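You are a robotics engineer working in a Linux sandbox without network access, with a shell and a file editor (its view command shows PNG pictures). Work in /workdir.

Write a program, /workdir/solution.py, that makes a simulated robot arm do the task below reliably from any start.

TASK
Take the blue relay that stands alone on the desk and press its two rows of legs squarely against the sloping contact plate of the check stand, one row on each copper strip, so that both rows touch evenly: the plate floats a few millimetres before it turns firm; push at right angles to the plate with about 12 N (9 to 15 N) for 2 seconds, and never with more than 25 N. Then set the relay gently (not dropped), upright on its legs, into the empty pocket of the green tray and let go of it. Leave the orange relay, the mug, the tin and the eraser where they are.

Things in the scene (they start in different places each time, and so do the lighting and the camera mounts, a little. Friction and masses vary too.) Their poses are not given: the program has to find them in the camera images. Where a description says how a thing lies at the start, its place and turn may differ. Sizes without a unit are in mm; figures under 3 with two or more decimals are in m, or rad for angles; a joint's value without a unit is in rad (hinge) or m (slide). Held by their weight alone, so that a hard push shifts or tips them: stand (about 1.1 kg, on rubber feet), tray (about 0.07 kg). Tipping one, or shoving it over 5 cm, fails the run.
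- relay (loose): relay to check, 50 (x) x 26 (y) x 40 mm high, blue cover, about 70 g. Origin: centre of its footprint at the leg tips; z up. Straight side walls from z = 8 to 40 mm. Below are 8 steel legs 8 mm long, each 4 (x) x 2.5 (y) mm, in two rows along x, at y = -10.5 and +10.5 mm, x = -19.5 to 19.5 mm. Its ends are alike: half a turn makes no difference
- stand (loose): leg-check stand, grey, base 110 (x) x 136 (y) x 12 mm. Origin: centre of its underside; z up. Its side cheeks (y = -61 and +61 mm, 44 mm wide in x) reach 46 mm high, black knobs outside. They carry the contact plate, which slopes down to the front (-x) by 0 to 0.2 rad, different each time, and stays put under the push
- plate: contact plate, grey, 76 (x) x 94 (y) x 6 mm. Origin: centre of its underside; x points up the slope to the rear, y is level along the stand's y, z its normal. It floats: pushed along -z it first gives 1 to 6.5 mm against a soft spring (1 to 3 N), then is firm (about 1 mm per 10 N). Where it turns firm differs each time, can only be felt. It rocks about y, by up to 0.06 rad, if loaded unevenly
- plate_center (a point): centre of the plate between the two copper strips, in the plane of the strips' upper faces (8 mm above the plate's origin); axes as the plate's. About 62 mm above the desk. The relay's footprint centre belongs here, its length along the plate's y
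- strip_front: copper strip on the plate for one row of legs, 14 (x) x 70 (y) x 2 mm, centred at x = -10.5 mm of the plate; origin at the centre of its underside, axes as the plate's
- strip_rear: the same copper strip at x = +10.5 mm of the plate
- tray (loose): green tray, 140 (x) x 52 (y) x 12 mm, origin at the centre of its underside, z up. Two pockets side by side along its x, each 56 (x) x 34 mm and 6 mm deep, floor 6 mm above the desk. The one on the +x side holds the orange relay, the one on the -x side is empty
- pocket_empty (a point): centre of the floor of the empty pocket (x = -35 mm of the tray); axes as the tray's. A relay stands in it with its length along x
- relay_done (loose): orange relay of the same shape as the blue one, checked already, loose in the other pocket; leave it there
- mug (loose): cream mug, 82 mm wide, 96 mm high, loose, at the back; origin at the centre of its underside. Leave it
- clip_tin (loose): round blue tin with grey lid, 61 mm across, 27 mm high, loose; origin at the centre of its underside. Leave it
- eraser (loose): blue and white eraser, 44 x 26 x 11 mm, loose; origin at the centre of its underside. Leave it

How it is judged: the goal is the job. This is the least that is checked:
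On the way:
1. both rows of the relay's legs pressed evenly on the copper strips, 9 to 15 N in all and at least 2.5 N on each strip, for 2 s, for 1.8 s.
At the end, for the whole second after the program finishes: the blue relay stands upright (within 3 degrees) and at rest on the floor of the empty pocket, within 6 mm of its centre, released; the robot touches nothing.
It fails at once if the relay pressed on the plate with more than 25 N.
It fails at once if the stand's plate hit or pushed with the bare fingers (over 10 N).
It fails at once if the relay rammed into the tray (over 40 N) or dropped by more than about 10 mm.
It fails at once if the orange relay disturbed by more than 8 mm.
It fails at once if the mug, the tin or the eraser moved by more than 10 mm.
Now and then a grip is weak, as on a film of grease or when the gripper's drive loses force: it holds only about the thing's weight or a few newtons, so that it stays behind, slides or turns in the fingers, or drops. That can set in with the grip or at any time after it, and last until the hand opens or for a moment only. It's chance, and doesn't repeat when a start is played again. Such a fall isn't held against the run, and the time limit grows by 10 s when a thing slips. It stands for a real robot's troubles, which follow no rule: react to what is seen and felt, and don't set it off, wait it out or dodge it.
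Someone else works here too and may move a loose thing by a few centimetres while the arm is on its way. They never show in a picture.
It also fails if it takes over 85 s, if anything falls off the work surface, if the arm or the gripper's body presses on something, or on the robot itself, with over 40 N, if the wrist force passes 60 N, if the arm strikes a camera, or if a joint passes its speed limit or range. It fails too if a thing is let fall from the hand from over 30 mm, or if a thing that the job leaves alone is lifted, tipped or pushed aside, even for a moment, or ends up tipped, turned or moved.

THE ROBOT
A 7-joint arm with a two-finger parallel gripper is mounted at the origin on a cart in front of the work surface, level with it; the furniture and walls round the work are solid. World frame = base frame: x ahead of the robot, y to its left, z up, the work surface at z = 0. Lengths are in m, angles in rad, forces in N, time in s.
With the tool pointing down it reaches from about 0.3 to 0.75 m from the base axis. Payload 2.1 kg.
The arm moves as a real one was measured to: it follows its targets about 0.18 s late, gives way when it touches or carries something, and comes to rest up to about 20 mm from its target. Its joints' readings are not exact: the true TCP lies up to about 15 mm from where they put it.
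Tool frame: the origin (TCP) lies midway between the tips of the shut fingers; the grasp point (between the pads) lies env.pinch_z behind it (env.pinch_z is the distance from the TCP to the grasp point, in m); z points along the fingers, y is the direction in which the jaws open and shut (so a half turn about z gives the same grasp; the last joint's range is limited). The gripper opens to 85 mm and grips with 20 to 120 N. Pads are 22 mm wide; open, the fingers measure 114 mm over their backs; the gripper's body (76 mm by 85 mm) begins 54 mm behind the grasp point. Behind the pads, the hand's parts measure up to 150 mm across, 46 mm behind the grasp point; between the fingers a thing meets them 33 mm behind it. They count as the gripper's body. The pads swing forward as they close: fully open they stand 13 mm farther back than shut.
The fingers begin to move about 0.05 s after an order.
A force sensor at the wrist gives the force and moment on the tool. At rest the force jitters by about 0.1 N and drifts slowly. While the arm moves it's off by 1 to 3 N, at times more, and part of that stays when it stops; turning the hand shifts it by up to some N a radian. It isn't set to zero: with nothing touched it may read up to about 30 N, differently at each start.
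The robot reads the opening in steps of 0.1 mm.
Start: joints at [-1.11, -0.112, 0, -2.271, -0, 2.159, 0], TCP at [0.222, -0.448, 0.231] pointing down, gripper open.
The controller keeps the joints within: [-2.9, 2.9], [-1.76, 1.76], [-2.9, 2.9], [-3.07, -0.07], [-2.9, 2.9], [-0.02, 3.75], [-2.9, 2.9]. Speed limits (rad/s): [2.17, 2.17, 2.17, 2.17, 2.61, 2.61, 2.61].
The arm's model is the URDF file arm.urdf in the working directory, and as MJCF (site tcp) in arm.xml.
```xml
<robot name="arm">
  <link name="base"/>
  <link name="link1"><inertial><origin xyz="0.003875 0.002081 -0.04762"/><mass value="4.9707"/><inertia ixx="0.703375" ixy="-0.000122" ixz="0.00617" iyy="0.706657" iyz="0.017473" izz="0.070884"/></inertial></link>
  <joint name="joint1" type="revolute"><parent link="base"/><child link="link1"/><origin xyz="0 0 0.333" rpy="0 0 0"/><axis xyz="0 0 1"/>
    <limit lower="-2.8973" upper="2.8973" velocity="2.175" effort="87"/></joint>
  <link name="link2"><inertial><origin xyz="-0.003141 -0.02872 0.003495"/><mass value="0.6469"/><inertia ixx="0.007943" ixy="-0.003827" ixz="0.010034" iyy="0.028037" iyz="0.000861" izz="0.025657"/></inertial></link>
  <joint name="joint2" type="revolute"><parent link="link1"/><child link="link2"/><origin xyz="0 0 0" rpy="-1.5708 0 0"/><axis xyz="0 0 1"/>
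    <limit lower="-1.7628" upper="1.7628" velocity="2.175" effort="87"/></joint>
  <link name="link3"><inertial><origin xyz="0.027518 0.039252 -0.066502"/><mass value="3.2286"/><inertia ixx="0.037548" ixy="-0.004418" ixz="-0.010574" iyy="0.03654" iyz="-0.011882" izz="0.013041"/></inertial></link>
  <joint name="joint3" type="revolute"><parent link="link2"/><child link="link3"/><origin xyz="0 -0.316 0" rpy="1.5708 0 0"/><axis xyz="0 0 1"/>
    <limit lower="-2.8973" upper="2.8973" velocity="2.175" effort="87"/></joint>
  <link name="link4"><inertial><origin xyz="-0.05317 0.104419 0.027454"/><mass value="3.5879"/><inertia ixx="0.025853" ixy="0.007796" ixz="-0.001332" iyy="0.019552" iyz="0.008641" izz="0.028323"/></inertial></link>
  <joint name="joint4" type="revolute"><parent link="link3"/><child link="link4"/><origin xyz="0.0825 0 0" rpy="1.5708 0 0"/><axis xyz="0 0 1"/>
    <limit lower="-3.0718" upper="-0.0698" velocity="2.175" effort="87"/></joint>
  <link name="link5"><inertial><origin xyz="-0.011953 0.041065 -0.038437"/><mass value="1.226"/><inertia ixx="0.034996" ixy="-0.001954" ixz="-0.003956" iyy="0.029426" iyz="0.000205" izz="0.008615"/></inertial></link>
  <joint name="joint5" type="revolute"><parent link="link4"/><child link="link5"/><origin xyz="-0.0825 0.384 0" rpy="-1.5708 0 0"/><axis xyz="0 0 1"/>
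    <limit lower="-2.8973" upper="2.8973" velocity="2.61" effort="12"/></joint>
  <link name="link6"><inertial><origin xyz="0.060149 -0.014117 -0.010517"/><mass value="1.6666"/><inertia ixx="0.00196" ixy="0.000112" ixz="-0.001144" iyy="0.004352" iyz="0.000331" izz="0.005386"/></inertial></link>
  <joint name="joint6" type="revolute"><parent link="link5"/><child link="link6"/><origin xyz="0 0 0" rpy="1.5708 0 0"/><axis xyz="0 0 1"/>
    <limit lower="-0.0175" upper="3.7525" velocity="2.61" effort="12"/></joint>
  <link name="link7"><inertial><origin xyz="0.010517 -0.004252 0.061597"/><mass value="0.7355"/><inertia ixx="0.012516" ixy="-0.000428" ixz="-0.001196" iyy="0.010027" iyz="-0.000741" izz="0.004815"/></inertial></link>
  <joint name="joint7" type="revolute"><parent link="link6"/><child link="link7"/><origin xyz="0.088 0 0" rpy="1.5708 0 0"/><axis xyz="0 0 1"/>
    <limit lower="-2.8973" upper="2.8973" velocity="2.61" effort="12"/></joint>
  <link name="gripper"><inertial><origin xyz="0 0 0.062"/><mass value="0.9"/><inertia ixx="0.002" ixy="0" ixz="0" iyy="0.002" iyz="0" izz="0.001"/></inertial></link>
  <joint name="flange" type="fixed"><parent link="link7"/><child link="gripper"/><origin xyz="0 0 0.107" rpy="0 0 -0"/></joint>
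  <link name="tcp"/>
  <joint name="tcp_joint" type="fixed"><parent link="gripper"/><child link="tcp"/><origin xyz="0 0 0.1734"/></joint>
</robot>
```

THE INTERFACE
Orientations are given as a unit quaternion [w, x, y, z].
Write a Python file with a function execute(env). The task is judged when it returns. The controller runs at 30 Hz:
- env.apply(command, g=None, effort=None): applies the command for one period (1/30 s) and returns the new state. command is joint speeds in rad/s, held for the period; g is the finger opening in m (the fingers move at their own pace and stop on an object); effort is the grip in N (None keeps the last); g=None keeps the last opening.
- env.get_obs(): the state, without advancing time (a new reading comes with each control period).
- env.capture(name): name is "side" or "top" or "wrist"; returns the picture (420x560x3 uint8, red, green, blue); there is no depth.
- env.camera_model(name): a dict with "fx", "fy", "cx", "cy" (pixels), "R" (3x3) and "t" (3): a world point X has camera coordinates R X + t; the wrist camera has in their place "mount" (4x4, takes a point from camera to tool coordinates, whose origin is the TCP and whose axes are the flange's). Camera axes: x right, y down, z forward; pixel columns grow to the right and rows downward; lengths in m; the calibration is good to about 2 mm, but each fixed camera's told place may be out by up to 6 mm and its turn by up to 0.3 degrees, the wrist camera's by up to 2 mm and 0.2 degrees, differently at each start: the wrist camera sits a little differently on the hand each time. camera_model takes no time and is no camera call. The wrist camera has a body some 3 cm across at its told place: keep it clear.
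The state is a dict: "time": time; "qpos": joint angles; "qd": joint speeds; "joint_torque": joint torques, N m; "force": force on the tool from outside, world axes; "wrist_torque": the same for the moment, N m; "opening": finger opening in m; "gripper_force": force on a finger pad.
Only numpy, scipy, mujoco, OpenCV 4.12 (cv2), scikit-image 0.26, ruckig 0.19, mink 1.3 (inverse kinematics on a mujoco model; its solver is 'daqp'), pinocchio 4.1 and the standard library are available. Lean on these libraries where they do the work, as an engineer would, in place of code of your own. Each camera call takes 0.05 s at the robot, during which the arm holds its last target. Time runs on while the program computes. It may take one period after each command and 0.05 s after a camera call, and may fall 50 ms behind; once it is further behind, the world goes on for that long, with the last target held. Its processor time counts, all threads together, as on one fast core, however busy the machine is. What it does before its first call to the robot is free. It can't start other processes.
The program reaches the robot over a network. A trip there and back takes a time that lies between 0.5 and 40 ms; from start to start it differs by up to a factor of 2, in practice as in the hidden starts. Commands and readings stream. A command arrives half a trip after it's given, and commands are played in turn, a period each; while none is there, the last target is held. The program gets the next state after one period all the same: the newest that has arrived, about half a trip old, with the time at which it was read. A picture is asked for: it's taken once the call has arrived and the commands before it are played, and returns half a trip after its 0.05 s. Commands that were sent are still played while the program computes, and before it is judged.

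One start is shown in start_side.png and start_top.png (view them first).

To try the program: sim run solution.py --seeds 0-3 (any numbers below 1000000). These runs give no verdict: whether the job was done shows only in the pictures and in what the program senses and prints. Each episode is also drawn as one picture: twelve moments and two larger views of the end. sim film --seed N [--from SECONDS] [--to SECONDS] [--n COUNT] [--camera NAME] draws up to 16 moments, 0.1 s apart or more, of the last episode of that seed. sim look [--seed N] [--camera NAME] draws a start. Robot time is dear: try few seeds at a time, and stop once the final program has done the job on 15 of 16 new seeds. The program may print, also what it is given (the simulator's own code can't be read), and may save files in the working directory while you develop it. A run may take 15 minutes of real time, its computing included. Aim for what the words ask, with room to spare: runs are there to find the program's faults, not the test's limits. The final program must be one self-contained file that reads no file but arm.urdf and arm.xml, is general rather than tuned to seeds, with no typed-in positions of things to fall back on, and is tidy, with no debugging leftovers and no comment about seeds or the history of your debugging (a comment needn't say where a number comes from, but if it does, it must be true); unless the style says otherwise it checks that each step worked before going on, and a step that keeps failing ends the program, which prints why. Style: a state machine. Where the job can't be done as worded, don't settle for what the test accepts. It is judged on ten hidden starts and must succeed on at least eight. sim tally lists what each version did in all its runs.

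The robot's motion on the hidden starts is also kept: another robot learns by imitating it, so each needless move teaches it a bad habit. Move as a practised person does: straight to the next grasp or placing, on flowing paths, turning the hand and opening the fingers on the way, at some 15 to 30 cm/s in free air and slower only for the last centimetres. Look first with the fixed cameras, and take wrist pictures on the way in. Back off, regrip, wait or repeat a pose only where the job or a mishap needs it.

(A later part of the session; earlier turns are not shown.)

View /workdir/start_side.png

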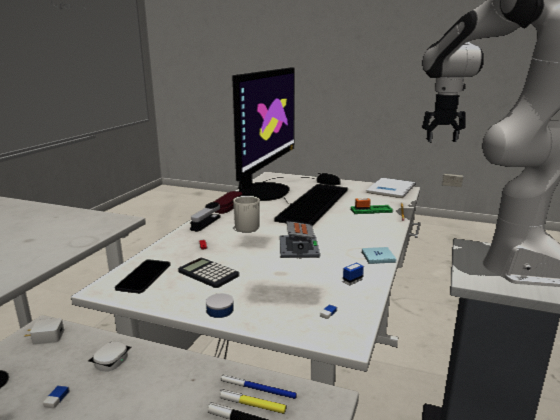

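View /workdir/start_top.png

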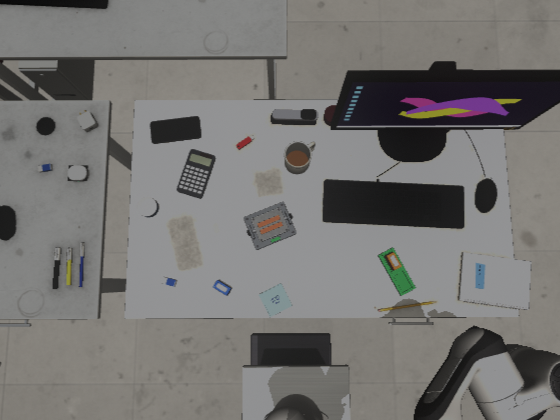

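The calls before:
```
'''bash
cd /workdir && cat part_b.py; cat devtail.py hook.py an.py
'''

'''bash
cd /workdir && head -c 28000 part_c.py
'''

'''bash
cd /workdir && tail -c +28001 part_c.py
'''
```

```text
# ---------------------------------------------------------------- arm

class Arm:
    """Smooth Cartesian reference, tracked through the arm's spring-like joint controller.

    The reference has the coordinates x, y, z, two tilts and yaw (see hand_pose). The
    joint target is set ahead of it by what damping, inertia and friction take away.
    """

    JOINT_STIFFNESS = np.diag([40., 30, 50, 25, 35, 25, 10])
    JOINT_DAMPING = np.diag([4., 6, 5, 5, 3, 2, 1])
    FLANGE_STIFFNESS = np.diag([400., 400, 400, 15, 15, 15])
    FLANGE_DAMPING = np.diag([37., 37, 37, 2, 2, 2])
    FRICTION = np.array([0.85, 1.0, 0.8, 0.9, 0.7, 0.46, 0.44])
    SAG_FORCE = 2.5
    ROTOR_INERTIA = np.diag([0.15, 0.15, 0.1, 0.1, 0.03, 0.02, 0.025])
    DELAY = 0.065
    MAX_COMMAND = np.array([1.7, 1.7, 1.7, 1.7, 1.7, 1.9, 2.1])
    EASY_SPEED = np.array([1.1, 1.1, 1.1, 1.1, 1.1, 1.1, 1.7])
    LEVEL = [0, 1, 3, 4, 5]

    def __init__(self, env):
        self.env = env
        self.model = mujoco.MjModel.from_xml_path("arm.xml")
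        self.data = mujoco.MjData(self.model)
        self.ik = mink.Configuration(self.model)
        self.tcp_task = mink.FrameTask("tcp", "site", 1.0, 1.0)
        self.elbow_task = mink.PostureTask(self.model, np.array([0, 0, 0.03, 0, 0, 0, 0]))
        self.elbow_task.set_target(np.zeros(7))
        self.limits = [mink.ConfigurationLimit(self.model, min_distance_from_limits=0.06)]
        self.level, self.vertical = ruckig.InputParameter(5), ruckig.InputParameter(1)
        self.level.max_acceleration, self.level.max_jerk = [0.6, 0.6, 1.5, 1.5, 3], [4, 4, 10, 10, 20]
        self.vertical.max_velocity = [FREE_CLIMB]
        self.vertical.max_acceleration, self.vertical.max_jerk = [0.6], [4]
        self.obs = env.get_obs()
        self.target = self.obs["qpos"].copy()
        self.ik.update(self.target)
        self.hand = self.forward(self.target)
        self.ref = np.array([hand_coordinates(self.hand, 0.0), np.zeros(6), np.zeros(6)])
        self.goal = self.ref[0].copy()
        self.goal_speed, self.yaw_rate, self.travel_time = np.zeros(3), 1.0, 0.0
        self.ref_speed, self.ref_span = np.zeros(7), DT
        self.history = deque([(self.time, self.target.copy())], maxlen=12)
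        self.forces = deque([self.obs["force"]], maxlen=12)
        self.tool_forces = deque([self.obs["force"] @ self.hand[:3, :3]], maxlen=6)
        self.trim, self.rub = np.zeros(7), np.zeros(7)
        self.push, self.steering = np.zeros(3), True
        self.opening, self.effort = self.obs["opening"], GRIP_FORCE
        self.held_for, self.trip, self.pace = 0.0, 0.0, 1.0

    @property
    def time(self):
        return self.obs["time"]

    def forward(self, q):
        self.data.qpos[:] = q
        mujoco.mj_kinematics(self.model, self.data)
        hand = pose(self.data.site_xpos[0])
        hand[:3, :3] = self.data.site_xmat[0].reshape(3, 3)
        return hand

    def force(self, samples=1):
        return np.mean(list(self.forces)[-samples:], axis=0)

    def run_for(self, seconds):
        end = self.time + seconds
        while self.time < end:
            self.step()

    def move_to(self, hand):
        """Go to a hand pose and come to rest there."""
        self.goal, end = aim_at(hand), self.time + 8
        self.yaw_rate = self.yaw_rate_to(self.goal)
        while np.abs(self.ref[0] - self.goal).max() > 0.001 and self.time < end:
            self.step()

    def yaw_rate_to(self, aim):
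        """A rate of turn that keeps the last joint's speed moderate while the arm swings too."""
        turn, swing = aim[5] - self.ref[0, 5], bearing(aim) - bearing(self.ref[0])
        if np.linalg.norm(aim[3:5] - self.ref[0, 3:5]) > 0.4:
            return 0.9
        return np.clip(1.5 * abs(turn) / (abs(turn - swing) + 1e-3), 1.0, 1.5)

    def jolt(self):
        """Change of the force over the last periods, in the tool frame where its offset is steady."""
        return np.linalg.norm(self.tool_forces[-1] - self.tool_forces[0])

    def brake(self):
        """Set the goal where the reference can smoothly come to rest."""
        self.goal, self.goal_speed = self.ref[0] + 0.25 * self.ref[1], np.zeros(3)
        self.push, self.steering = np.zeros(3), True

    def halt(self):
        """Put the reference at rest level with the hand along its axis, and stop pushing."""
        axis = self.hand[:3, 2]
        self.ref[0, :3] += axis * (axis @ (self.hand[:3, 3] - self.ref[0, :3]))
        self.ref[1:] = 0
        self.goal, self.goal_speed = self.ref[0].copy(), np.zeros(3)
        self._solve_ik(self.ik, self.ref[0])
        self.ref_speed = np.zeros(7)
        self.history = deque([(self.time, self.ik.q)], maxlen=12)
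        self.push, self.steering = np.zeros(3), True

    def _advance(self, dt):
        """Move the reference: up and down on its own, sideways and in turn all in step.

        The plan is made in a frame that moves with the goal.
        """
        way = np.abs(self.goal[:2] - self.ref[0, :2]) + 0.02
        self.level.max_velocity = [*(FREE_SPEED * way / np.linalg.norm(way)), 0.5, 0.5, self.yaw_rate]
        self.ref[1, :3] -= self.goal_speed
        for axes, wish in (([2], self.vertical), (self.LEVEL, self.level)):
            now = self.ref[:, axes]
            wish.current_position, wish.current_velocity, wish.current_acceleration = now
            wish.target_position = self.goal[axes]
            path = ruckig.Trajectory(len(axes))
            try:
                ruckig.Ruckig(len(axes)).calculate(wish, path)
                self.ref[:, axes] = path.at_time(dt)
            except ruckig.RuckigError:
                self.ref[0, axes] += now[1] * dt
        self.travel_time = path.duration
        self.ref[1, :3] += self.goal_speed
        self.ref[0, :3] += self.goal_speed * dt
        self.goal[:3] += self.goal_speed * dt

    def _solve_ik(self, joints, coordinates):
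        self.tcp_task.set_target(mink.SE3.from_matrix(hand_pose(coordinates)))
        for _ in range(2):
            rate = mink.solve_ik(joints, [self.tcp_task, self.elbow_task], DT, "daqp", 1e-6,
                                 limits=self.limits)
            joints.integrate_inplace(rate, DT)

    def strain(self, hand):
        """The largest joint motion on the way to a hand pose; infinite if it can't be taken."""
        joints, steps = mink.Configuration(self.model, self.ik.q), []
        for coordinates in np.linspace(self.ref[0], aim_at(hand), 16):
            before = joints.q
            self._solve_ik(joints, coordinates)
            steps.append(np.abs(joints.q - before))
        low, high = self.model.jnt_range.T
        possible = (np.abs(self.forward(joints.q) - hand).max() < 0.01
                    and np.min(np.minimum(joints.q - low, high - joints.q)) > 0.12
                    and joints.q[3] < -0.7
                    and np.hypot(*self.data.body("link6").xpos[:2]) > 0.24)
        return np.max(steps) * len(steps) if possible else np.inf

    def _dynamics(self, q):
        """Stiffness, damping, inertia and the TCP's linear Jacobian at q."""
        model, data = self.model, self.data
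        data.qpos[:] = q
        mujoco.mj_forward(model, data)
        flange, tcp, inertia = np.zeros((6, 7)), np.zeros((3, 7)), np.zeros((7, 7))
        mujoco.mj_jacBody(model, data, flange[:3], flange[3:], model.body("gripper").id)
        mujoco.mj_jacSite(model, data, tcp, None, 0)
        for row, unit in zip(inertia, np.eye(7)):
            mujoco.mj_mulM(model, data, row, unit)
        return (self.JOINT_STIFFNESS + flange.T @ self.FLANGE_STIFFNESS @ flange,
                self.JOINT_DAMPING + flange.T @ self.FLANGE_DAMPING @ flange,
                inertia + self.ROTOR_INERTIA, tcp)

    def step(self, lead=0.0):
        """Move for one period towards self.goal, leaning with the force self.push.

        While self.steering is off, the corrections stay as they are and only the push changes.
        """
        dt, self.held_for = DT + self.held_for, 0.0
        # Let the reference's clock run slow where a joint would have to move fast.
        haste = np.max(np.abs(self.ref_speed) / self.EASY_SPEED)
        self.pace = np.clip(self.pace * np.clip(1.5 - 0.5 * haste, 0.7, 1.08), 0.15, 1.0)
        self._advance(dt * self.pace)
        before = self.ik.q
        self._solve_ik(self.ik, self.ref[0])
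        # Aim one period behind the newest reference, where its speed and acceleration are known.
        mean_speed = (self.ik.q - before) / dt
        acceleration = (mean_speed - self.ref_speed) / ((dt + self.ref_span) / 2)
        self.ref_speed, self.ref_span = mean_speed, dt
        speed = mean_speed + acceleration * (dt / 2 - DT)
        q = self.ik.q - speed * DT - acceleration * DT ** 2 / 2
        stiffness, damping, inertia, jacobian = self._dynamics(q)

        torque = damping @ speed + inertia @ acceleration + self.SAG_FORCE * jacobian[2]
        torque += jacobian.T @ self.push
        if self.steering:
            times, past = zip(*self.history)
            error = interp1d(times + (self.time + DT,), past + (q,), axis=0)(
                max(self.time - self.DELAY - self.trip, times[0])) - self.obs["qpos"]
            urge = np.tanh(speed / 0.006 + 1.2 * np.tanh(error / 0.002))
            self.rub += 0.6 * (self.FRICTION * urge - self.rub)
            self.trim += 2.5 * DT * stiffness @ np.clip(error, -0.004, 0.004)
            self.trim = np.clip(self.trim, -1.2 * self.FRICTION, 1.2 * self.FRICTION)
            torque += 0.1 * stiffness @ error
        self.history.append((self.time + DT, q))

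        wanted = q + speed * lead + np.linalg.solve(stiffness, torque + self.rub + self.trim)
        low, high = self.model.jnt_range.T
        command = (np.clip(wanted, low + 0.02, high - 0.02) - self.target) / DT
        command = np.clip(command, -self.MAX_COMMAND, self.MAX_COMMAND)
        self.target += command * DT
        self.obs = self.env.apply(command, g=self.opening, effort=self.effort)
        self.hand = self.forward(self.obs["qpos"])
        self.forces.append(self.obs["force"])
        self.tool_forces.append(self.obs["force"] @ self.hand[:3, :3])

    def capture(self, name):
        """Move for one period, then take a picture; also gives the hand's pose in that picture."""
        self.step(lead=CAPTURE_TIME / 2)
        before = self.obs
        image = self.env.capture(name)
        self.obs = self.env.get_obs()
        self.hand = self.forward(self.obs["qpos"])
        self.held_for = min(self.time - before["time"], 3 * CAPTURE_TIME)
        self.trip = np.clip(self.held_for - CAPTURE_TIME, 0, 0.04)
        return image, self.forward(before["qpos"] + before["qd"] * self.trip)

# ======== development recorder
import pickle, time as _time
np.set_printoptions(precision=4, suppress=True, linewidth=170)
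class Rec:
    def __init__(s, env): s.env=env; s.LOG=[]; s.IM=[]; s.job=None; s.pinch_z=env.pinch_z
    def get_obs(s): return s.env.get_obs()
    def camera_model(s,n): return s.env.camera_model(n)
    def state(s):
        j=s.job.scene; return dict({k:(None if getattr(j,k) is None else getattr(j,k).copy()) for k in('relay','plate','tray','grip','seen')},force_zero=s.job.force_zero.copy())
    def apply(s,c,g=None,effort=None):
        o=s.env.apply(c,g=g,effort=effort); a=s.job.arm
        s.LOG.append(dict(o,qt=a.target.copy(),ref=a.ref[0].copy(),qr=a.ik.q,trim=a.trim.copy(),**s.state())); return o
    def capture(s,n):
        a=s.env.get_obs(); im=s.env.capture(n); s.IM.append((n,im,a,s.env.get_obs(),len(s.LOG))); return im
def execute(env):
    r=Rec(env); r.job=JOB(r) if 'JOB' in globals() else Job(r)
    try: r.job.run()
    finally:
        fn='d/r_%d.pkl'%(abs(r.LOG[0]['force'][0]*0+env.camera_model('top')['t'][0])*1e6); print(fn)
        pickle.dump(dict(LOG=r.LOG,IM=r.IM[-75:],cams={n:env.camera_model(n) for n in('top','side','wrist')}),open(fn,'wb'))

_see_grip=Scene.see_grip
def _sg(s,v):
    g=s.grip; ok=_see_grip(s,v)
    if not ok or np.abs(s.grip-g)[:3,3].max()>.0015: print('        %.2f grip'%s.arm.time,ok,(np.r_[s.grip[:3,3],turn_of(s.grip@POINT_DOWN)]*1e3).round(1),'pad force %.0f'%s.arm.obs['gripper_force'],s.arm.obs['opening'])
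    return ok
Scene.see_grip=_sg
class Measured(Job):
    def report(j,text):
        super().report(text); s=j.scene; six=lambda T:(np.r_[T[:3,3],turn_of(T)]*1e3).round(1)
        if 'pressed with' in text:
            v=s.view(); B=[b for b in v.blobs(STRIPS,s.plate[2,3]) if distance(b.pose,s.plate)<.085 and b.width<.021]
            P=v.fit(STRIPS.parts,v.outline(B,STRIPS,s.covers(v)),s.plate@pose((0,0,-.004)),[.01,.01,.01,.004,.2,.1],1.); P=v.fit(STRIPS.parts,v.outline(B,STRIPS,s.covers(v)),P,[.01,.01,.01,.002,.2,.1])
            print('        slope %.3f n=%d'%(np.arcsin(s.plate[2,0]),s.slope_weight),'plate moved',six(np.linalg.inv(s.plate)@P),'relay in plate',six(np.linalg.inv(P)@v.hand@s.grip@np.linalg.inv(j.on_plate)))
        if 'done' in text: print('        in pocket',six(np.linalg.inv(s.pocket())@s.relay))
JOB=Measured
import pickle,sys,cv2,numpy as np
from solution import *
from plot import plot
from probe1 import fk
np.set_printoptions(precision=1,suppress=True,linewidth=200)
def H(q):
    p,R=fk(q);T=pose(p);T[:3,:3]=R;return T
def six(T): return np.r_[T[:3,3],turn_of(T)]*1e3
if __name__=='__main__':
    D=pickle.load(open(sys.argv[1],'rb'));L=D['LOG'];t0,t1=(float(sys.argv[2]),float(sys.argv[3])) if len(sys.argv)>2 else (0,99)
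    S=[l for l in L if t0<=l['time']<=t1];g=lambda k:np.array([l[k] for l in S])
    t=g('time');r=g('ref');h=np.array([hand_coordinates(H(q),x[5]) for q,x in zip(g('qpos'),r)]);e=(h-np.array([np.interp(t-.07,t,x) for x in r.T]).T)*1e3
    plot(t,[('z',h[:,2]),('v',np.gradient(h[:,:3],t,axis=0)),('e',np.clip(e[:,:3],-6,6)),('er',np.clip(e[:,3:],-30,30)),('F',g('force')-g('force_zero')),('qd',g('qd')),('open,gf',np.c_[g('opening')*1e3,g('gripper_force')])],'pics/P.png',H=190)
    ims=[]
    for n,im,a,b,k in D['IM']:
        if n!='wrist' or not t0<=a['time']<=t1: continue
        s=L[min(k,len(L)-1)];hand=H(a['qpos']+a['qd']*.004);v=View(im,D['cams'][n],hand);im=im.copy()
        rel=s['relay'] if s['grip'] is None else hand@s['grip']
        for T,parts in((rel,[COVER]),(s['plate'],STRIPS.parts),(s['tray'],TRAY.parts)):
            for p in parts: cv2.polylines(im,[(cv2.convexHull(v.project(transform(T,p)).astype(np.float32))*16).astype(np.int32)],True,(255,255,0),1,cv2.LINE_AA,4)
        for p in finger_boxes(a['opening']): cv2.polylines(im,[cv2.convexHull(v.project(transform(hand,p)).astype(np.int32))],True,(255,0,0))
        cv2.putText(im,'%.2f'%a['time'],(5,20),0,.7,(255,0,0),2);ims.append(im)
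        last=max(s['seen'],key=s['seen'].get) if s['seen'] else None
        eul=lambda T:hand_coordinates(T@POINT_DOWN,0)*1e3
        print('%5.2f z%3d'%(a['time'],hand[2,3]*1e3),'grip',None if s['grip'] is None else six(s['grip']@POINT_DOWN),[k for k in s['seen'] if abs(s['seen'][k]-b['time'])<.02],eul(s[last]) if last else '')
    ims=[ims[i] for i in np.linspace(0,len(ims)-1,12).round().astype(int)]
    cv2.imwrite('pics/W.png',np.vstack([np.hstack(ims[i:i+3]) for i in range(0,12,3)])[:,:,::-1])
```

```text


# ---------------------------------------------------------------- the job

class State(Enum):
    SURVEY = auto()
    REACH = auto()
    GRASP = auto()
    CARRY_TO_PLATE = auto()
    PRESS = auto()
    CARRY_TO_TRAY = auto()
    PLACE = auto()
    RELEASE = auto()
    DONE = auto()
    # Only after a mishap:
    SET_DOWN = auto()
    REGRIP = auto()
    SEARCH = auto()
    STAND_UP = auto()
    LOOK_AGAIN = auto()


class GiveUp(Exception):
    """The job can't go on."""


class Mishap(Exception):
    """A step went wrong; the job goes on in another state."""

    def __init__(self, reason, state):
        super().__init__(reason)
        self.state = state


@dataclass(frozen=True)
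class Funnel:
    """Heights above a goal down to which the hand may sink as it lines up with it."""
    clear: float        # safe anywhere near the goal
    gate: float         # passed only when lined up within the tolerance
    stop: float
    tolerance: float


ONTO_RELAY = Funnel(clear=0.07, gate=0.035, stop=0.0, tolerance=0.006)
ONTO_PLATE = Funnel(clear=0.03, gate=0.012, stop=0.007, tolerance=0.003)
INTO_POCKET = Funnel(clear=0.06, gate=0.014, stop=0.007, tolerance=0.003)

TURNING_SLANTS = ((0.87, -1), (0.7, 1), (0.44, 1), (0.65, -1))
UPRIGHT_SLANTS = ((0.0, 1), (0.0, -1))


class Scene:
    """What is known of the things, kept up to date from the pictures."""

    def __init__(self, arm, cameras):
        self.arm, self.cameras = arm, cameras
        self.relay = None           # where the relay rests, or last rested if it is held
        self.plate = self.tray = None
        self.grip = None            # the relay in the tool frame, while it is held
        self.first_grip = None      # the same, as first seen on this leg of the way
        self.other_blue = []        # where blue things other than the relay are
        self.seen = {}              # when the wrist camera last saw each thing
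        self.slope_weight = 0.1     # in wrist pictures; the side view counts for little

    def view(self, name="wrist"):
        image, hand = self.arm.capture(name)
        return View(image, self.cameras[name], hand if name == "wrist" else None)

    def covers(self, view, held=True):
        """Shapes that hide part of a wrist picture."""
        shapes = finger_boxes(self.arm.obs["opening"])
        if held and self.grip is not None:
            shapes.append(transform(self.grip, RELAY_BODY))
        return [transform(view.hand, shape) for shape in shapes]

    def new_blue(self, *views):
        """Blue patches that were not there at the start, the largest first."""
        blobs = [b for view in views for b in within_reach(view.blobs(RELAY, 0.02))
                 if b.length < 0.13 and all(distance(b.pose, o) > 0.035 for o in self.other_blue)]
        return sorted(blobs, key=lambda b: -b.length * b.width * b.fill)[:2]

    def see(self, name, view):
        """Measure the relay, the plate or the tray in a wrist picture; False if it isn't seen."""
        found = {"relay": self._relay_in, "plate": self._plate_in, "tray": self._tray_in}[name](view)
        if found is not None:
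            setattr(self, name, found)
            self.seen[name] = self.arm.time
        return found is not None

    def _relay_in(self, view):
        middle = self.relay @ pose(COVER.mean(0))
        vertical = np.abs(self.relay[2, :3]).round()
        blobs = [b for b in view.blobs(RELAY, middle[2, 3])
                 if distance(b.pose, middle) < 0.09 and view.in_frame(b.contour, 1).mean() > 0.8]
        for blob in sorted(blobs, key=lambda b: distance(b.pose, middle)):
            points = view.outline([blob], RELAY, self.covers(view))
            found = view.track(relay_look(view, self.relay), points, self.relay,
                               spread=np.r_[0.01 - 0.005 * vertical, 0.001 + 0.1 * vertical],
                               drift=np.r_[0.05 - 0.045 * vertical, 0.001 + 0.5 * vertical])
            if found is not None and abs(found[2, 3] - self.relay[2, 3]) < 0.025:
                return found
        return None

    def _plate_in(self, view):
        blobs = [b for b in view.blobs(STRIPS, self.plate[2, 3])
                 if distance(b.pose, self.plate) < 0.085 and b.width < 0.021]
        if len(blobs) < 2 or not all(view.in_frame(b.contour, 1).all() for b in blobs):
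            return None
        found = view.track(STRIPS, view.outline(blobs, STRIPS, self.covers(view)), self.plate,
                           spread=[0.01, 0.01, 0.004, 0.004, 0.1, 0.1],
                           drift=[0.05, 0.05, 0.005, 0.001, 0.001, 0.3])
        if found is None:
            return None
        # One picture gives the slope less surely than the rest, so it is averaged.
        self.slope_weight += 1
        change = turn_of(np.linalg.inv(self.plate) @ found)[1]
        return found @ pose(turn=(0, change / self.slope_weight - change, 0))

    def _tray_in(self, view):
        blobs = [b for b in view.blobs(TRAY, self.tray[2, 3] + 0.012)
                 if distance(b.pose, self.tray) < 0.12 and b.width > 0.035]
        covers = self.covers(view) + [transform(self.tray, ORANGE_IN_TRAY)]
        found = view.track(TRAY, view.outline(blobs, TRAY, covers), self.tray,
                           spread=[0.01, 0.01, 0.004, 0.002, 0.002, 0.1],
                           drift=[0.05, 0.05, 0.005, 0.001, 0.001, 0.3])
        if found is None:
            return None
        ends_in_view = (view.in_frame(view.project(transform(found @ turn, TRAY_END))).all()
                        for turn in (np.eye(4), HALF_TURN)
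                        if (found @ turn)[:3, 0] @ view.hand[:3, 0] > -0.3)
        return found if any(ends_in_view) else None

    def see_grip(self, view):
        """Measure the relay in the fingers; False if it is gone."""
        held = view.hand @ self.grip
        expected = view.project(transform(held, COVER))
        blobs = [b for b in view.blobs(RELAY, held[2, 3] + 0.033)
                 if outside(expected, b.contour).min() < 0]
        points = view.outline(blobs, RELAY, self.covers(view, held=False))
        if len(points) < 30:
            return False
        if self.first_grip is not None and view.agreement(RELAY, held, points, 0.7) > 0.85:
            return True
        if view.agreement(RELAY, held, points, 8.0) < 0.9 or self.first_grip is not None:
            # It has slid along the pads or turned between them: start from the likeliest way.
            ways = [view.hand @ pose((0, 0, slide), (0, pitch, 0)) @ self.grip
                    for slide in np.arange(-0.018, 0.025, 0.003) for pitch in np.arange(-3, 4) * 0.15]
            held = min(ways, key=lambda way: np.sum(np.log1p(
                (view.misfit(RELAY.parts, way, points[::4]) / 4) ** 2)))
        held = view.fit(RELAY.parts, points[::3], held, [0.005, 0.003, 0.005, 0.001, 0.1, 0.004], 4.0)
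        found = view.track(RELAY, points, held, spread=[0.003, 0.003, 0.003, 0.001, 0.03, 0.004])
        if found is not None:
            self.grip = np.linalg.inv(view.hand) @ found
        if self.first_grip is None:
            self.first_grip = self.grip
        return self.grip[2, 3] < RELAY_SIZE[2] + 0.002

    def grip_has_moved(self):
        change = np.linalg.inv(self.first_grip) @ self.grip
        return np.linalg.norm(change[:3, 3]) > 0.003 or np.linalg.norm(turn_of(change)) > 0.06

    def grip_is_good(self):
        change = self.grip @ HAND_IN_RELAY
        return np.linalg.norm(change[:3, 3]) < 0.007 and np.linalg.norm(turn_of(change)) < 0.15

    def pocket(self):
        """Where the relay is to stand: turned so that the camera looks at the tray's empty end."""
        pocket = self.tray @ POCKET_IN_TRAY
        reachable = abs(wrist_turn(pocket @ HAND_IN_RELAY)) < MAX_WRIST_TURN
        return pocket if reachable else pocket @ HALF_TURN

    def relay_is_in_pocket(self):
        offset = np.linalg.inv(self.pocket()) @ self.relay
        return np.hypot(*offset[:2, 3]) < 0.005 and offset[2, 3] < 0.004 and offset[2, 2] > 0.99

    def room_for(self, hand, opening):
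        """The least distance of a hand in that pose from the stand, the tray and the orange relay."""
        points = transform(hand, hand_points(opening))
        gaps = []
        for place, shape in ((level(self.plate), STAND_BELOW_PLATE), (self.tray, TRAY.parts[0]),
                             (self.tray, ORANGE_IN_TRAY)):
            local = transform(np.linalg.inv(place), points)
            gaps.append(np.maximum(shape.min(0) - local, local - shape.max(0)).max(1).min())
        return min(gaps)


class Job:
    """The state machine: each state is a method that returns the next state or raises a Mishap."""

    MAX_TRIES = 4

    def __init__(self, env):
        self.arm = Arm(env)
        self.scene = Scene(self.arm, {n: env.camera_model(n) for n in ("top", "side", "wrist")})
        self.free_spot = None       # where the relay stood at first
        self.on_plate = None        # the relay in the plate's frame, for the push
        self.leaving = False        # the held relay is still above the place it was lifted from
        self.pressed, self.regrips = False, 0
        self.force_zero = np.zeros(3)

    def run(self):
        state, failures = State.SURVEY, dict.fromkeys(State, 0)
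        try:
            while state is not State.DONE:
                if self.arm.time > TIME_LIMIT:
                    raise GiveUp("out of time")
                self.report(state.name)
                try:
                    state = getattr(self, state.name.lower())()
                except Mishap as mishap:
                    self.report(f"  {mishap}")
                    failures[state] += 1
                    if failures[state] >= self.MAX_TRIES:
                        raise GiveUp(f"{state.name} keeps failing: {mishap}") from mishap
                    state = mishap.state
            off = 1000 * distance(self.scene.relay, self.scene.pocket())
            self.report(f"done: the relay stands in the pocket, {off:.1f} mm from its centre")
        except GiveUp as reason:
            self.arm.brake()
            self.arm.run_for(0.5)
            self.report(f"stopped: {reason}")

    def report(self, text):
        print(f"{self.arm.time:5.1f} s  {text}")

    def next_leg(self):
        if self.scene.grip is None:
            return State.REACH
        return State.CARRY_TO_TRAY if self.pressed else State.CARRY_TO_PLATE

    # ------------------------------------------------------------ motions

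    def easiest_turns(self, *places):
        """No turn or half a turn for each place on the way to the pocket: the least wrist work."""
        def effort(turns):
            hands = [p @ t @ HAND_IN_RELAY for p, t in zip(places, turns)]
            wrist = np.array([wrist_turn(h) for h in hands + [self.scene.pocket() @ HAND_IN_RELAY]])
            steps = np.abs(np.diff(np.r_[self.arm.ref[0, 5] - bearing(self.arm.ref[0]), wrist]))
            # A turn costs less on a long way, where there is time for it.
            steps[0] *= 0.5 + 0.05 / (distance(self.arm.hand, hands[0]) + 0.02)
            return steps.sum() + 100 * np.sum(np.abs(wrist) > MAX_WRIST_TURN)

        return min(itertools.product((np.eye(4), HALF_TURN), repeat=len(places)), key=effort)

    def approach(self, name, goal, funnel, lift, normal=UP, must_see=True):
        """Fly to the hand pose goal() and sink along the normal, watching the named thing.

        The hand rises by lift before it travels, and sinks as the travel ends.
        """
        arm, scene = self.arm, self.scene
        end, pictured, waited = arm.time + 10, -np.inf, 0.0
        depart = arm.ref[0, 2] + lift
        arm.yaw_rate = arm.yaw_rate_to(aim_at(goal()))
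        arm.tool_forces.clear()
        scene.seen.pop(name, None)
        while True:
            hand = goal()
            aim = aim_at(hand)
            now = hand_coordinates(arm.hand, aim[5])
            height = arm.ref[0, 2] - aim[2]
            aim[:2] += normal[:2] / normal[2] * np.clip(height, 0, funnel.clear)
            away = np.linalg.norm(now[:2] - aim[:2])
            miss = away + 0.04 * np.linalg.norm(now[3:] - aim[3:])
            fresh = not must_see or arm.time - scene.seen.get(name, -np.inf) < 1.0
            below_hand = GRASP_HEIGHT if scene.grip is None else scene.grip[2, 3]
            cruise = max(CARRY_HEIGHT + below_hand - aim[2], funnel.clear)
            safe = cruise if away > 0.06 else funnel.clear if miss > 0.02 else funnel.gate
            tolerance = funnel.tolerance * (2 if height < funnel.gate - 0.002 else 1)

            lined_up = fresh and miss < tolerance
            if lined_up:
                floor = funnel.stop
            elif waited > 0.4:
                # The goal is not to be seen: bring the camera over it.
                floor = cruise + 0.04
                aim[:2] += 0.05 * hand[:2, 0]
            elif miss > 0.02 and arm.ref[0, 2] < min(depart, aim[2] + safe - 0.003):
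                floor, aim = safe, arm.goal
            elif miss < 0.02 and height < funnel.gate and not fresh:
                floor, aim = height, arm.goal
            else:
                depart = -np.inf
                floor = min(funnel.gate + 0.15 * max(arm.travel_time - 0.3, 0), cruise + 0.15 * away)
                coast = height + 0.2 * min(arm.ref[1, 2], 0)
                floor = min(max(floor, funnel.gate if fresh else funnel.clear), max(coast, safe))
                if not fresh and away > 0.06:
                    # Aim a little short of an unseen goal, so that a correction needs no U-turn.
                    aim[:2] += 0.025 * (now[:2] - aim[:2]) / away
            arm.goal = np.r_[aim[:2], hand[2, 3] + floor, aim[3:]]
            if lined_up and abs(height - floor) < 0.002:
                return

            near, before = away < 0.14, arm.time
            pause = 0.08 if near and not fresh else 0.15
            if (near or scene.grip is not None) and arm.time - pictured > pause:
                view, pictured = scene.view(), arm.time
                if scene.grip is not None:
                    self.check_grip(view)
                if near and must_see:
                    scene.see(name, view)
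            else:
                arm.step()
            waited = 0.0 if fresh else waited + (arm.time - before) * (waited > 0 or miss < 0.02)
            self.check_way(name, lost=waited > 2.5 or arm.time > end)

    def check_grip(self, view):
        scene = self.scene
        if not scene.see_grip(view) or self.arm.obs["opening"] < EMPTY_OPENING:
            raise Mishap("the relay is no longer in the fingers", State.SEARCH)
        self.leaving = self.leaving and distance(view.hand, scene.relay) < 0.03
        if self.leaving and (scene.grip_has_moved() or not scene.grip_is_good()):
            raise Mishap("the relay slips as it is lifted", State.SET_DOWN)

    def check_way(self, name, lost):
        arm, empty = self.arm, self.scene.grip is None
        if not empty and arm.obs["opening"] < EMPTY_OPENING:
            raise Mishap("the fingers have shut on nothing", State.SEARCH)
        if arm.ref[1, 2] < 0 and arm.jolt() > 12:
            arm.halt()
            arm.goal[2] += 0.03
            arm.run_for(0.5)
            raise Mishap(f"the hand met something on its way to the {name}",
                         State.SEARCH if empty else self.next_leg())
        if lost:
            raise Mishap(f"the {name} is not where it was thought to be",
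                         State.SEARCH if empty else State.LOOK_AGAIN)

    def sunk(self, spot):
        """How far the leg tips are beyond a spot, if the grip has held."""
        return (spot[:3, 3] - (self.arm.hand @ self.scene.grip)[:3, 3]) @ spot[:3, 2]

    def creep(self, spot, force, depth):
        """Sink along the spot's normal until the force is felt (True) or the depth is reached.

        The force sensor is zeroed over the last free millimetres. The arm leans against
        what it feels, so that the load doesn't push it off its line.
        """
        arm, normal = self.arm, spot[:3, 2]
        arm.goal_speed = -CREEP * normal
        self.force_zero = arm.force(4)
        end, felt = arm.time + 4, False
        while not felt and self.sunk(spot) < depth and arm.time < end:
            arm.step()
            load = (arm.force(2) - self.force_zero) @ normal
            if self.sunk(spot) < -0.001 and load < 1.5:
                self.force_zero, load = arm.force(7), 0.0
            arm.push += 0.5 * (-np.clip(load, 0, force) * normal - arm.push)
            felt = load > force
        arm.halt()
        return felt

    def shut_fingers(self, width):
        """Close until the fingers stop; False unless they stop on something of that width."""
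        arm = self.arm
        arm.opening, end = 0.0, arm.time + 1.5
        openings = deque(maxlen=3)
        while arm.time < end:
            arm.step()
            openings.append(arm.obs["opening"])
            if len(openings) == 3 and np.ptp(openings) < 0.0005 and openings[-1] < width + 0.008:
                break
        return abs(arm.obs["opening"] - width) < 0.004

    def open_fingers(self, width=RELAY_SIZE[1], margin=OPEN_MARGIN):
        arm = self.arm
        arm.opening, end = width + margin, arm.time + 2
        while arm.obs["opening"] < width + 0.008:
            arm.step()
            if arm.time > end:
                raise GiveUp("the fingers do not open")

    def hover(self, point):
        """Rise, then hold the hand high and upright above a point."""
        arm = self.arm
        arm.brake()
        arm.goal[2] = HOVER_HEIGHT
        while arm.ref[0, 2] < CARRY_HEIGHT:
            arm.step()
        turn = np.clip(arm.ref[0, 5] - bearing(arm.ref[0]), -2, 2)
        scale = np.clip(np.hypot(*point[:2]), 0.33, 0.7) / np.hypot(*point[:2])
        arm.move_to(hand_pose([*(scale * point[:2]), HOVER_HEIGHT, 0, 0, bearing(point) + turn]))
        arm.run_for(0.1)

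    def clear_the_view(self):
        """Swing the arm out of the top camera's view of the place that it is over."""
        side = bearing(self.arm.ref[0])
        side -= np.copysign(1.0, side)
        self.hover(0.35 * np.array([np.cos(side), np.sin(side)]))

    # ------------------------------------------------------------ the states of the job

    def survey(self):
        scene = self.scene
        top, side = scene.view("top"), scene.view("side")
        found = {"relay": survey_relay(top), "plate": survey_plate(top, side),
                 "tray": survey_tray(top)}
        for name, place in found.items():
            if place is None:
                raise Mishap(f"the {name} is not to be seen", State.SURVEY)
        scene.relay, scene.plate, scene.tray = found.values()
        scene.other_blue = [b.pose for b in top.blobs(RELAY, 0.02) + side.blobs(RELAY, 0.02)
                            if distance(b.pose, scene.relay) > 0.04]
        return State.REACH

    def reach(self):
        scene = self.scene
        self.arm.opening = RELAY_SIZE[1] + OPEN_MARGIN
        stops = [scene.relay] if self.pressed else [scene.relay, scene.plate @ RELAY_IN_PLATE]
        scene.relay = scene.relay @ self.easiest_turns(*stops)[0]
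        self.approach("relay", lambda: scene.relay @ HAND_IN_RELAY, ONTO_RELAY, lift=0.05)
        if self.free_spot is None:
            self.free_spot = scene.relay[:3, 3]
        return State.GRASP

    def grasp(self):
        scene = self.scene
        if not self.shut_fingers(RELAY_SIZE[1]):
            raise Mishap("the fingers did not close on the relay", State.SEARCH)
        # The pads centre the relay and square it up; only its pitch stays as it was.
        seen = np.linalg.inv(self.arm.hand) @ scene.relay
        pitch = turn_of(seen @ POINT_DOWN)[1]
        scene.grip = pose(seen[:3, 3] * (1, 0, 1), (0, pitch, 0)) @ POINT_DOWN
        scene.first_grip, self.leaving = None, True
        return self.next_leg()

    def carry_to_plate(self):
        scene = self.scene
        self.on_plate = RELAY_IN_PLATE @ self.easiest_turns(scene.plate @ RELAY_IN_PLATE)[0]
        self.approach("plate", lambda: scene.plate @ self.on_plate @ np.linalg.inv(scene.grip),
                      ONTO_PLATE, lift=0.025, normal=scene.plate[:3, 2])
        scene.relay = scene.plate @ self.on_plate
        if not scene.grip_is_good():
            raise Mishap("the relay has slipped too far to be pressed", State.SET_DOWN)
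        return State.PRESS

    def press(self):
        arm, spot = self.arm, self.scene.relay
        normal = spot[:3, 2]
        if not self.creep(spot, FIRM_FORCE, 0.010):
            raise Mishap("the plate does not turn firm: the relay slides", State.REGRIP)
        arm.push, arm.steering = -FIRM_FORCE * normal, False
        firm_at, peak, held, end = self.sunk(spot), 0.0, 0.0, arm.time + 6
        while held < PRESS_TIME:
            error = PRESS_FORCE * normal - (arm.force(2) - self.force_zero)
            along = (error @ normal) * normal
            arm.push -= DT * (3.0 * along + 2.0 * (error - along))
            arm.step()
            load = (arm.force() - self.force_zero) @ normal
            peak = max(peak, load)
            if not peak - 4.5 < load < 18 or self.sunk(spot) > firm_at + 0.003 or arm.time > end:
                arm.halt()
                raise Mishap(f"the push does not hold ({load:.1f} N)", State.REGRIP)
            held = held + DT if abs(load - PRESS_FORCE) < 2 else 0.0
        self.report(f"  pressed with {(arm.force(12) - self.force_zero) @ normal:.1f} N")
        full = arm.push
        for share in (0.75, 0.5, 0.25):
            arm.push = share * full
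            arm.step()
        arm.halt()
        self.pressed, self.leaving, self.scene.first_grip = True, True, None
        return State.CARRY_TO_TRAY

    def carry_to_tray(self):
        scene = self.scene
        self.approach("tray", lambda: scene.pocket() @ np.linalg.inv(scene.grip), INTO_POCKET,
                      lift=0.012)
        return State.PLACE

    def place(self):
        pocket = self.scene.pocket()
        self.leaving = False
        felt = self.creep(pocket, TOUCH_FORCE, 0.007)
        if not felt or self.sunk(pocket) < -0.003:
            self.check_grip(self.scene.view())
            if self.sunk(pocket) < -0.003:
                raise Mishap("the relay has not reached the pocket's floor", State.CARRY_TO_TRAY)
        return State.RELEASE

    def release(self):
        arm, scene = self.arm, self.scene
        scene.relay, scene.grip = arm.hand @ scene.grip, None
        self.open_fingers()
        arm.goal[2] += 0.07
        arm.run_for(0.55)
        view = scene.view()
        scene.see("tray", view)
        if not scene.see("relay", view):
            raise Mishap("the relay is not where it was put", State.SEARCH)
        if not scene.relay_is_in_pocket():
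            raise Mishap("the relay does not stand in the middle of the pocket", State.REACH)
        arm.run_for(0.25)
        return State.DONE

    # ------------------------------------------------------------ the states after a mishap

    def set_down(self):
        """Lower the slipping relay onto the place below it."""
        arm, scene = self.arm, self.scene
        self.leaving, end = False, arm.time + 4
        while arm.time < end:
            arm.goal = aim_at(scene.relay @ np.linalg.inv(scene.grip))
            view = scene.view()
            self.check_grip(view)
            if (np.linalg.inv(scene.relay) @ view.hand @ scene.grip)[2, 3] < 0.002:
                arm.brake()
                return State.REGRIP
            arm.step()
        raise Mishap("the relay does not come down", State.SET_DOWN)

    def regrip(self):
        """Open round the resting relay and move along the pads to take it afresh.

        The fingers open only a little at first, so that the relay can't slide down the plate.
        """
        arm, scene = self.arm, self.scene
        self.regrips += 1
        arm.run_for(0.2)
        self.open_fingers(margin=0.011 * min(self.regrips, 3))
        if not scene.see_grip(scene.view()):
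            raise Mishap("the relay is not between the fingers", State.SEARCH)
        centred = scene.grip.copy()
        centred[1, 3] = 0
        scene.relay, scene.grip = arm.hand @ centred, None
        if scene.relay[2, 2] < 0.9:
            raise Mishap("the relay is not on its legs", State.SEARCH)
        arm.move_to(scene.relay @ HAND_IN_RELAY)
        return State.GRASP

    def look_from_above(self, place):
        """Hover so that the wrist camera looks at a place, more from the side if the first look fails."""
        arm, scene = self.arm, self.scene
        for offset in (0.04, -0.07):
            self.hover(place[:3, 3] + offset * arm.hand[:3, 0])
            view = scene.view()
            blobs = scene.new_blue(view)
            found = recognise_relay(view, blobs, scene.covers(view))
            if found is not None:
                return found
            if blobs:
                place = blobs[0].pose
        return None

    def search(self):
        """Find the relay: between the fingers, below the hand, or else with the fixed cameras."""
        arm, scene = self.arm, self.scene
        lost_at = arm.hand
        arm.brake()
        scene.grip = None
        self.open_fingers()
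        view = scene.view()
        if scene.relay[2, 2] > 0.9 and distance(view.hand, scene.relay) < 0.04:
            if scene.see("relay", view):
                return State.REACH
        glimpses = scene.new_blue(view)
        found = self.look_from_above(glimpses[0].pose if glimpses else lost_at)
        if found is None:
            self.clear_the_view()
            glimpses = scene.new_blue(scene.view("top"), scene.view("side"))
            found = self.look_from_above(glimpses[0].pose) if glimpses else None
        if found is None:
            raise Mishap("the relay is not to be seen", State.SEARCH)
        scene.relay = found
        if self.pressed and scene.relay_is_in_pocket():
            return State.DONE
        return State.REACH if found[2, 2] > 0.7 else State.STAND_UP

    def stand_up(self):
        """Take the toppled relay with a slanted hand and set it, a quarter turn on, on the free spot.

        If there is no room for a slanted hand, it is first moved there as it lies.
        """
        arm, scene = self.arm, self.scene

        def cost(hand):
            room = scene.room_for(hand, 0.08)
            return arm.strain(hand) + 100 * max(0.03 - room, 0) + 100 * (room < 0.01)

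        def best_hold(relay, slants):
            return min(((cost(relay @ hold), hold, up) for hold, up in toppled_holds(relay, slants)),
                       key=lambda option: option[0])

        price, hold, up = best_hold(scene.relay, TURNING_SLANTS)
        if price > 100:
            price, hold, up = best_hold(scene.relay, UPRIGHT_SLANTS)
        if np.isinf(price):
            raise GiveUp("the toppled relay lies where the hand can't take it")
        width = np.abs(hold[:3, 1]) @ RELAY_SIZE
        relay_in_foot = np.linalg.inv(footing(up))
        spots = [pose(self.free_spot, (0, 0, yaw)) for yaw in np.arange(0, 2 * np.pi, np.pi / 4)]
        arm.opening = width + OPEN_MARGIN
        # A relay on its top shows no blue to a camera above it.
        self.approach("relay", lambda: scene.relay @ hold, ONTO_RELAY, lift=0.05,
                      must_see=scene.relay[2, 2] > -0.7)
        if not self.shut_fingers(width):
            raise Mishap("the fingers did not close on the relay", State.SEARCH)

        hand_in_foot = relay_in_foot @ np.linalg.inv(scene.relay) @ arm.hand
        spot = min(spots, key=lambda s: cost(s @ hand_in_foot) + (
            0 if up[2] == 1 else min(best_hold(s @ relay_in_foot, TURNING_SLANTS[:2])[0], 100)))
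        above = pose(CARRY_HEIGHT * UP)
        for hand in (above @ arm.hand, above @ spot @ hand_in_foot,
                     pose(0.015 * UP) @ spot @ hand_in
```

```text
_foot):
            arm.move_to(hand)
            if arm.obs["opening"] < width - 0.006:
                raise Mishap("the fingers have shut on nothing", State.SEARCH)
        scene.grip = np.linalg.inv(hand_in_foot)
        self.creep(spot, TOUCH_FORCE, 0.012)
        scene.relay, scene.grip = level(arm.hand @ scene.grip) @ relay_in_foot, None
        self.open_fingers(width)
        return State.REACH if up[2] == 1 else State.STAND_UP

    def look_again(self):
        """Find the stand and the tray afresh with the fixed cameras."""
        scene = self.scene
        self.leaving = False
        self.clear_the_view()
        top, side = scene.view("top"), scene.view("side")
        plate, tray = survey_plate(top, side), survey_tray(top)
        if (tray if self.pressed else plate) is None:
            raise Mishap("the goal is not to be seen", State.LOOK_AGAIN)
        if self.pressed:
            scene.tray = tray
        else:
            scene.plate, scene.slope_weight = plate, 0.1
        return self.next_leg()


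def execute(env):
    Job(env).run()
```

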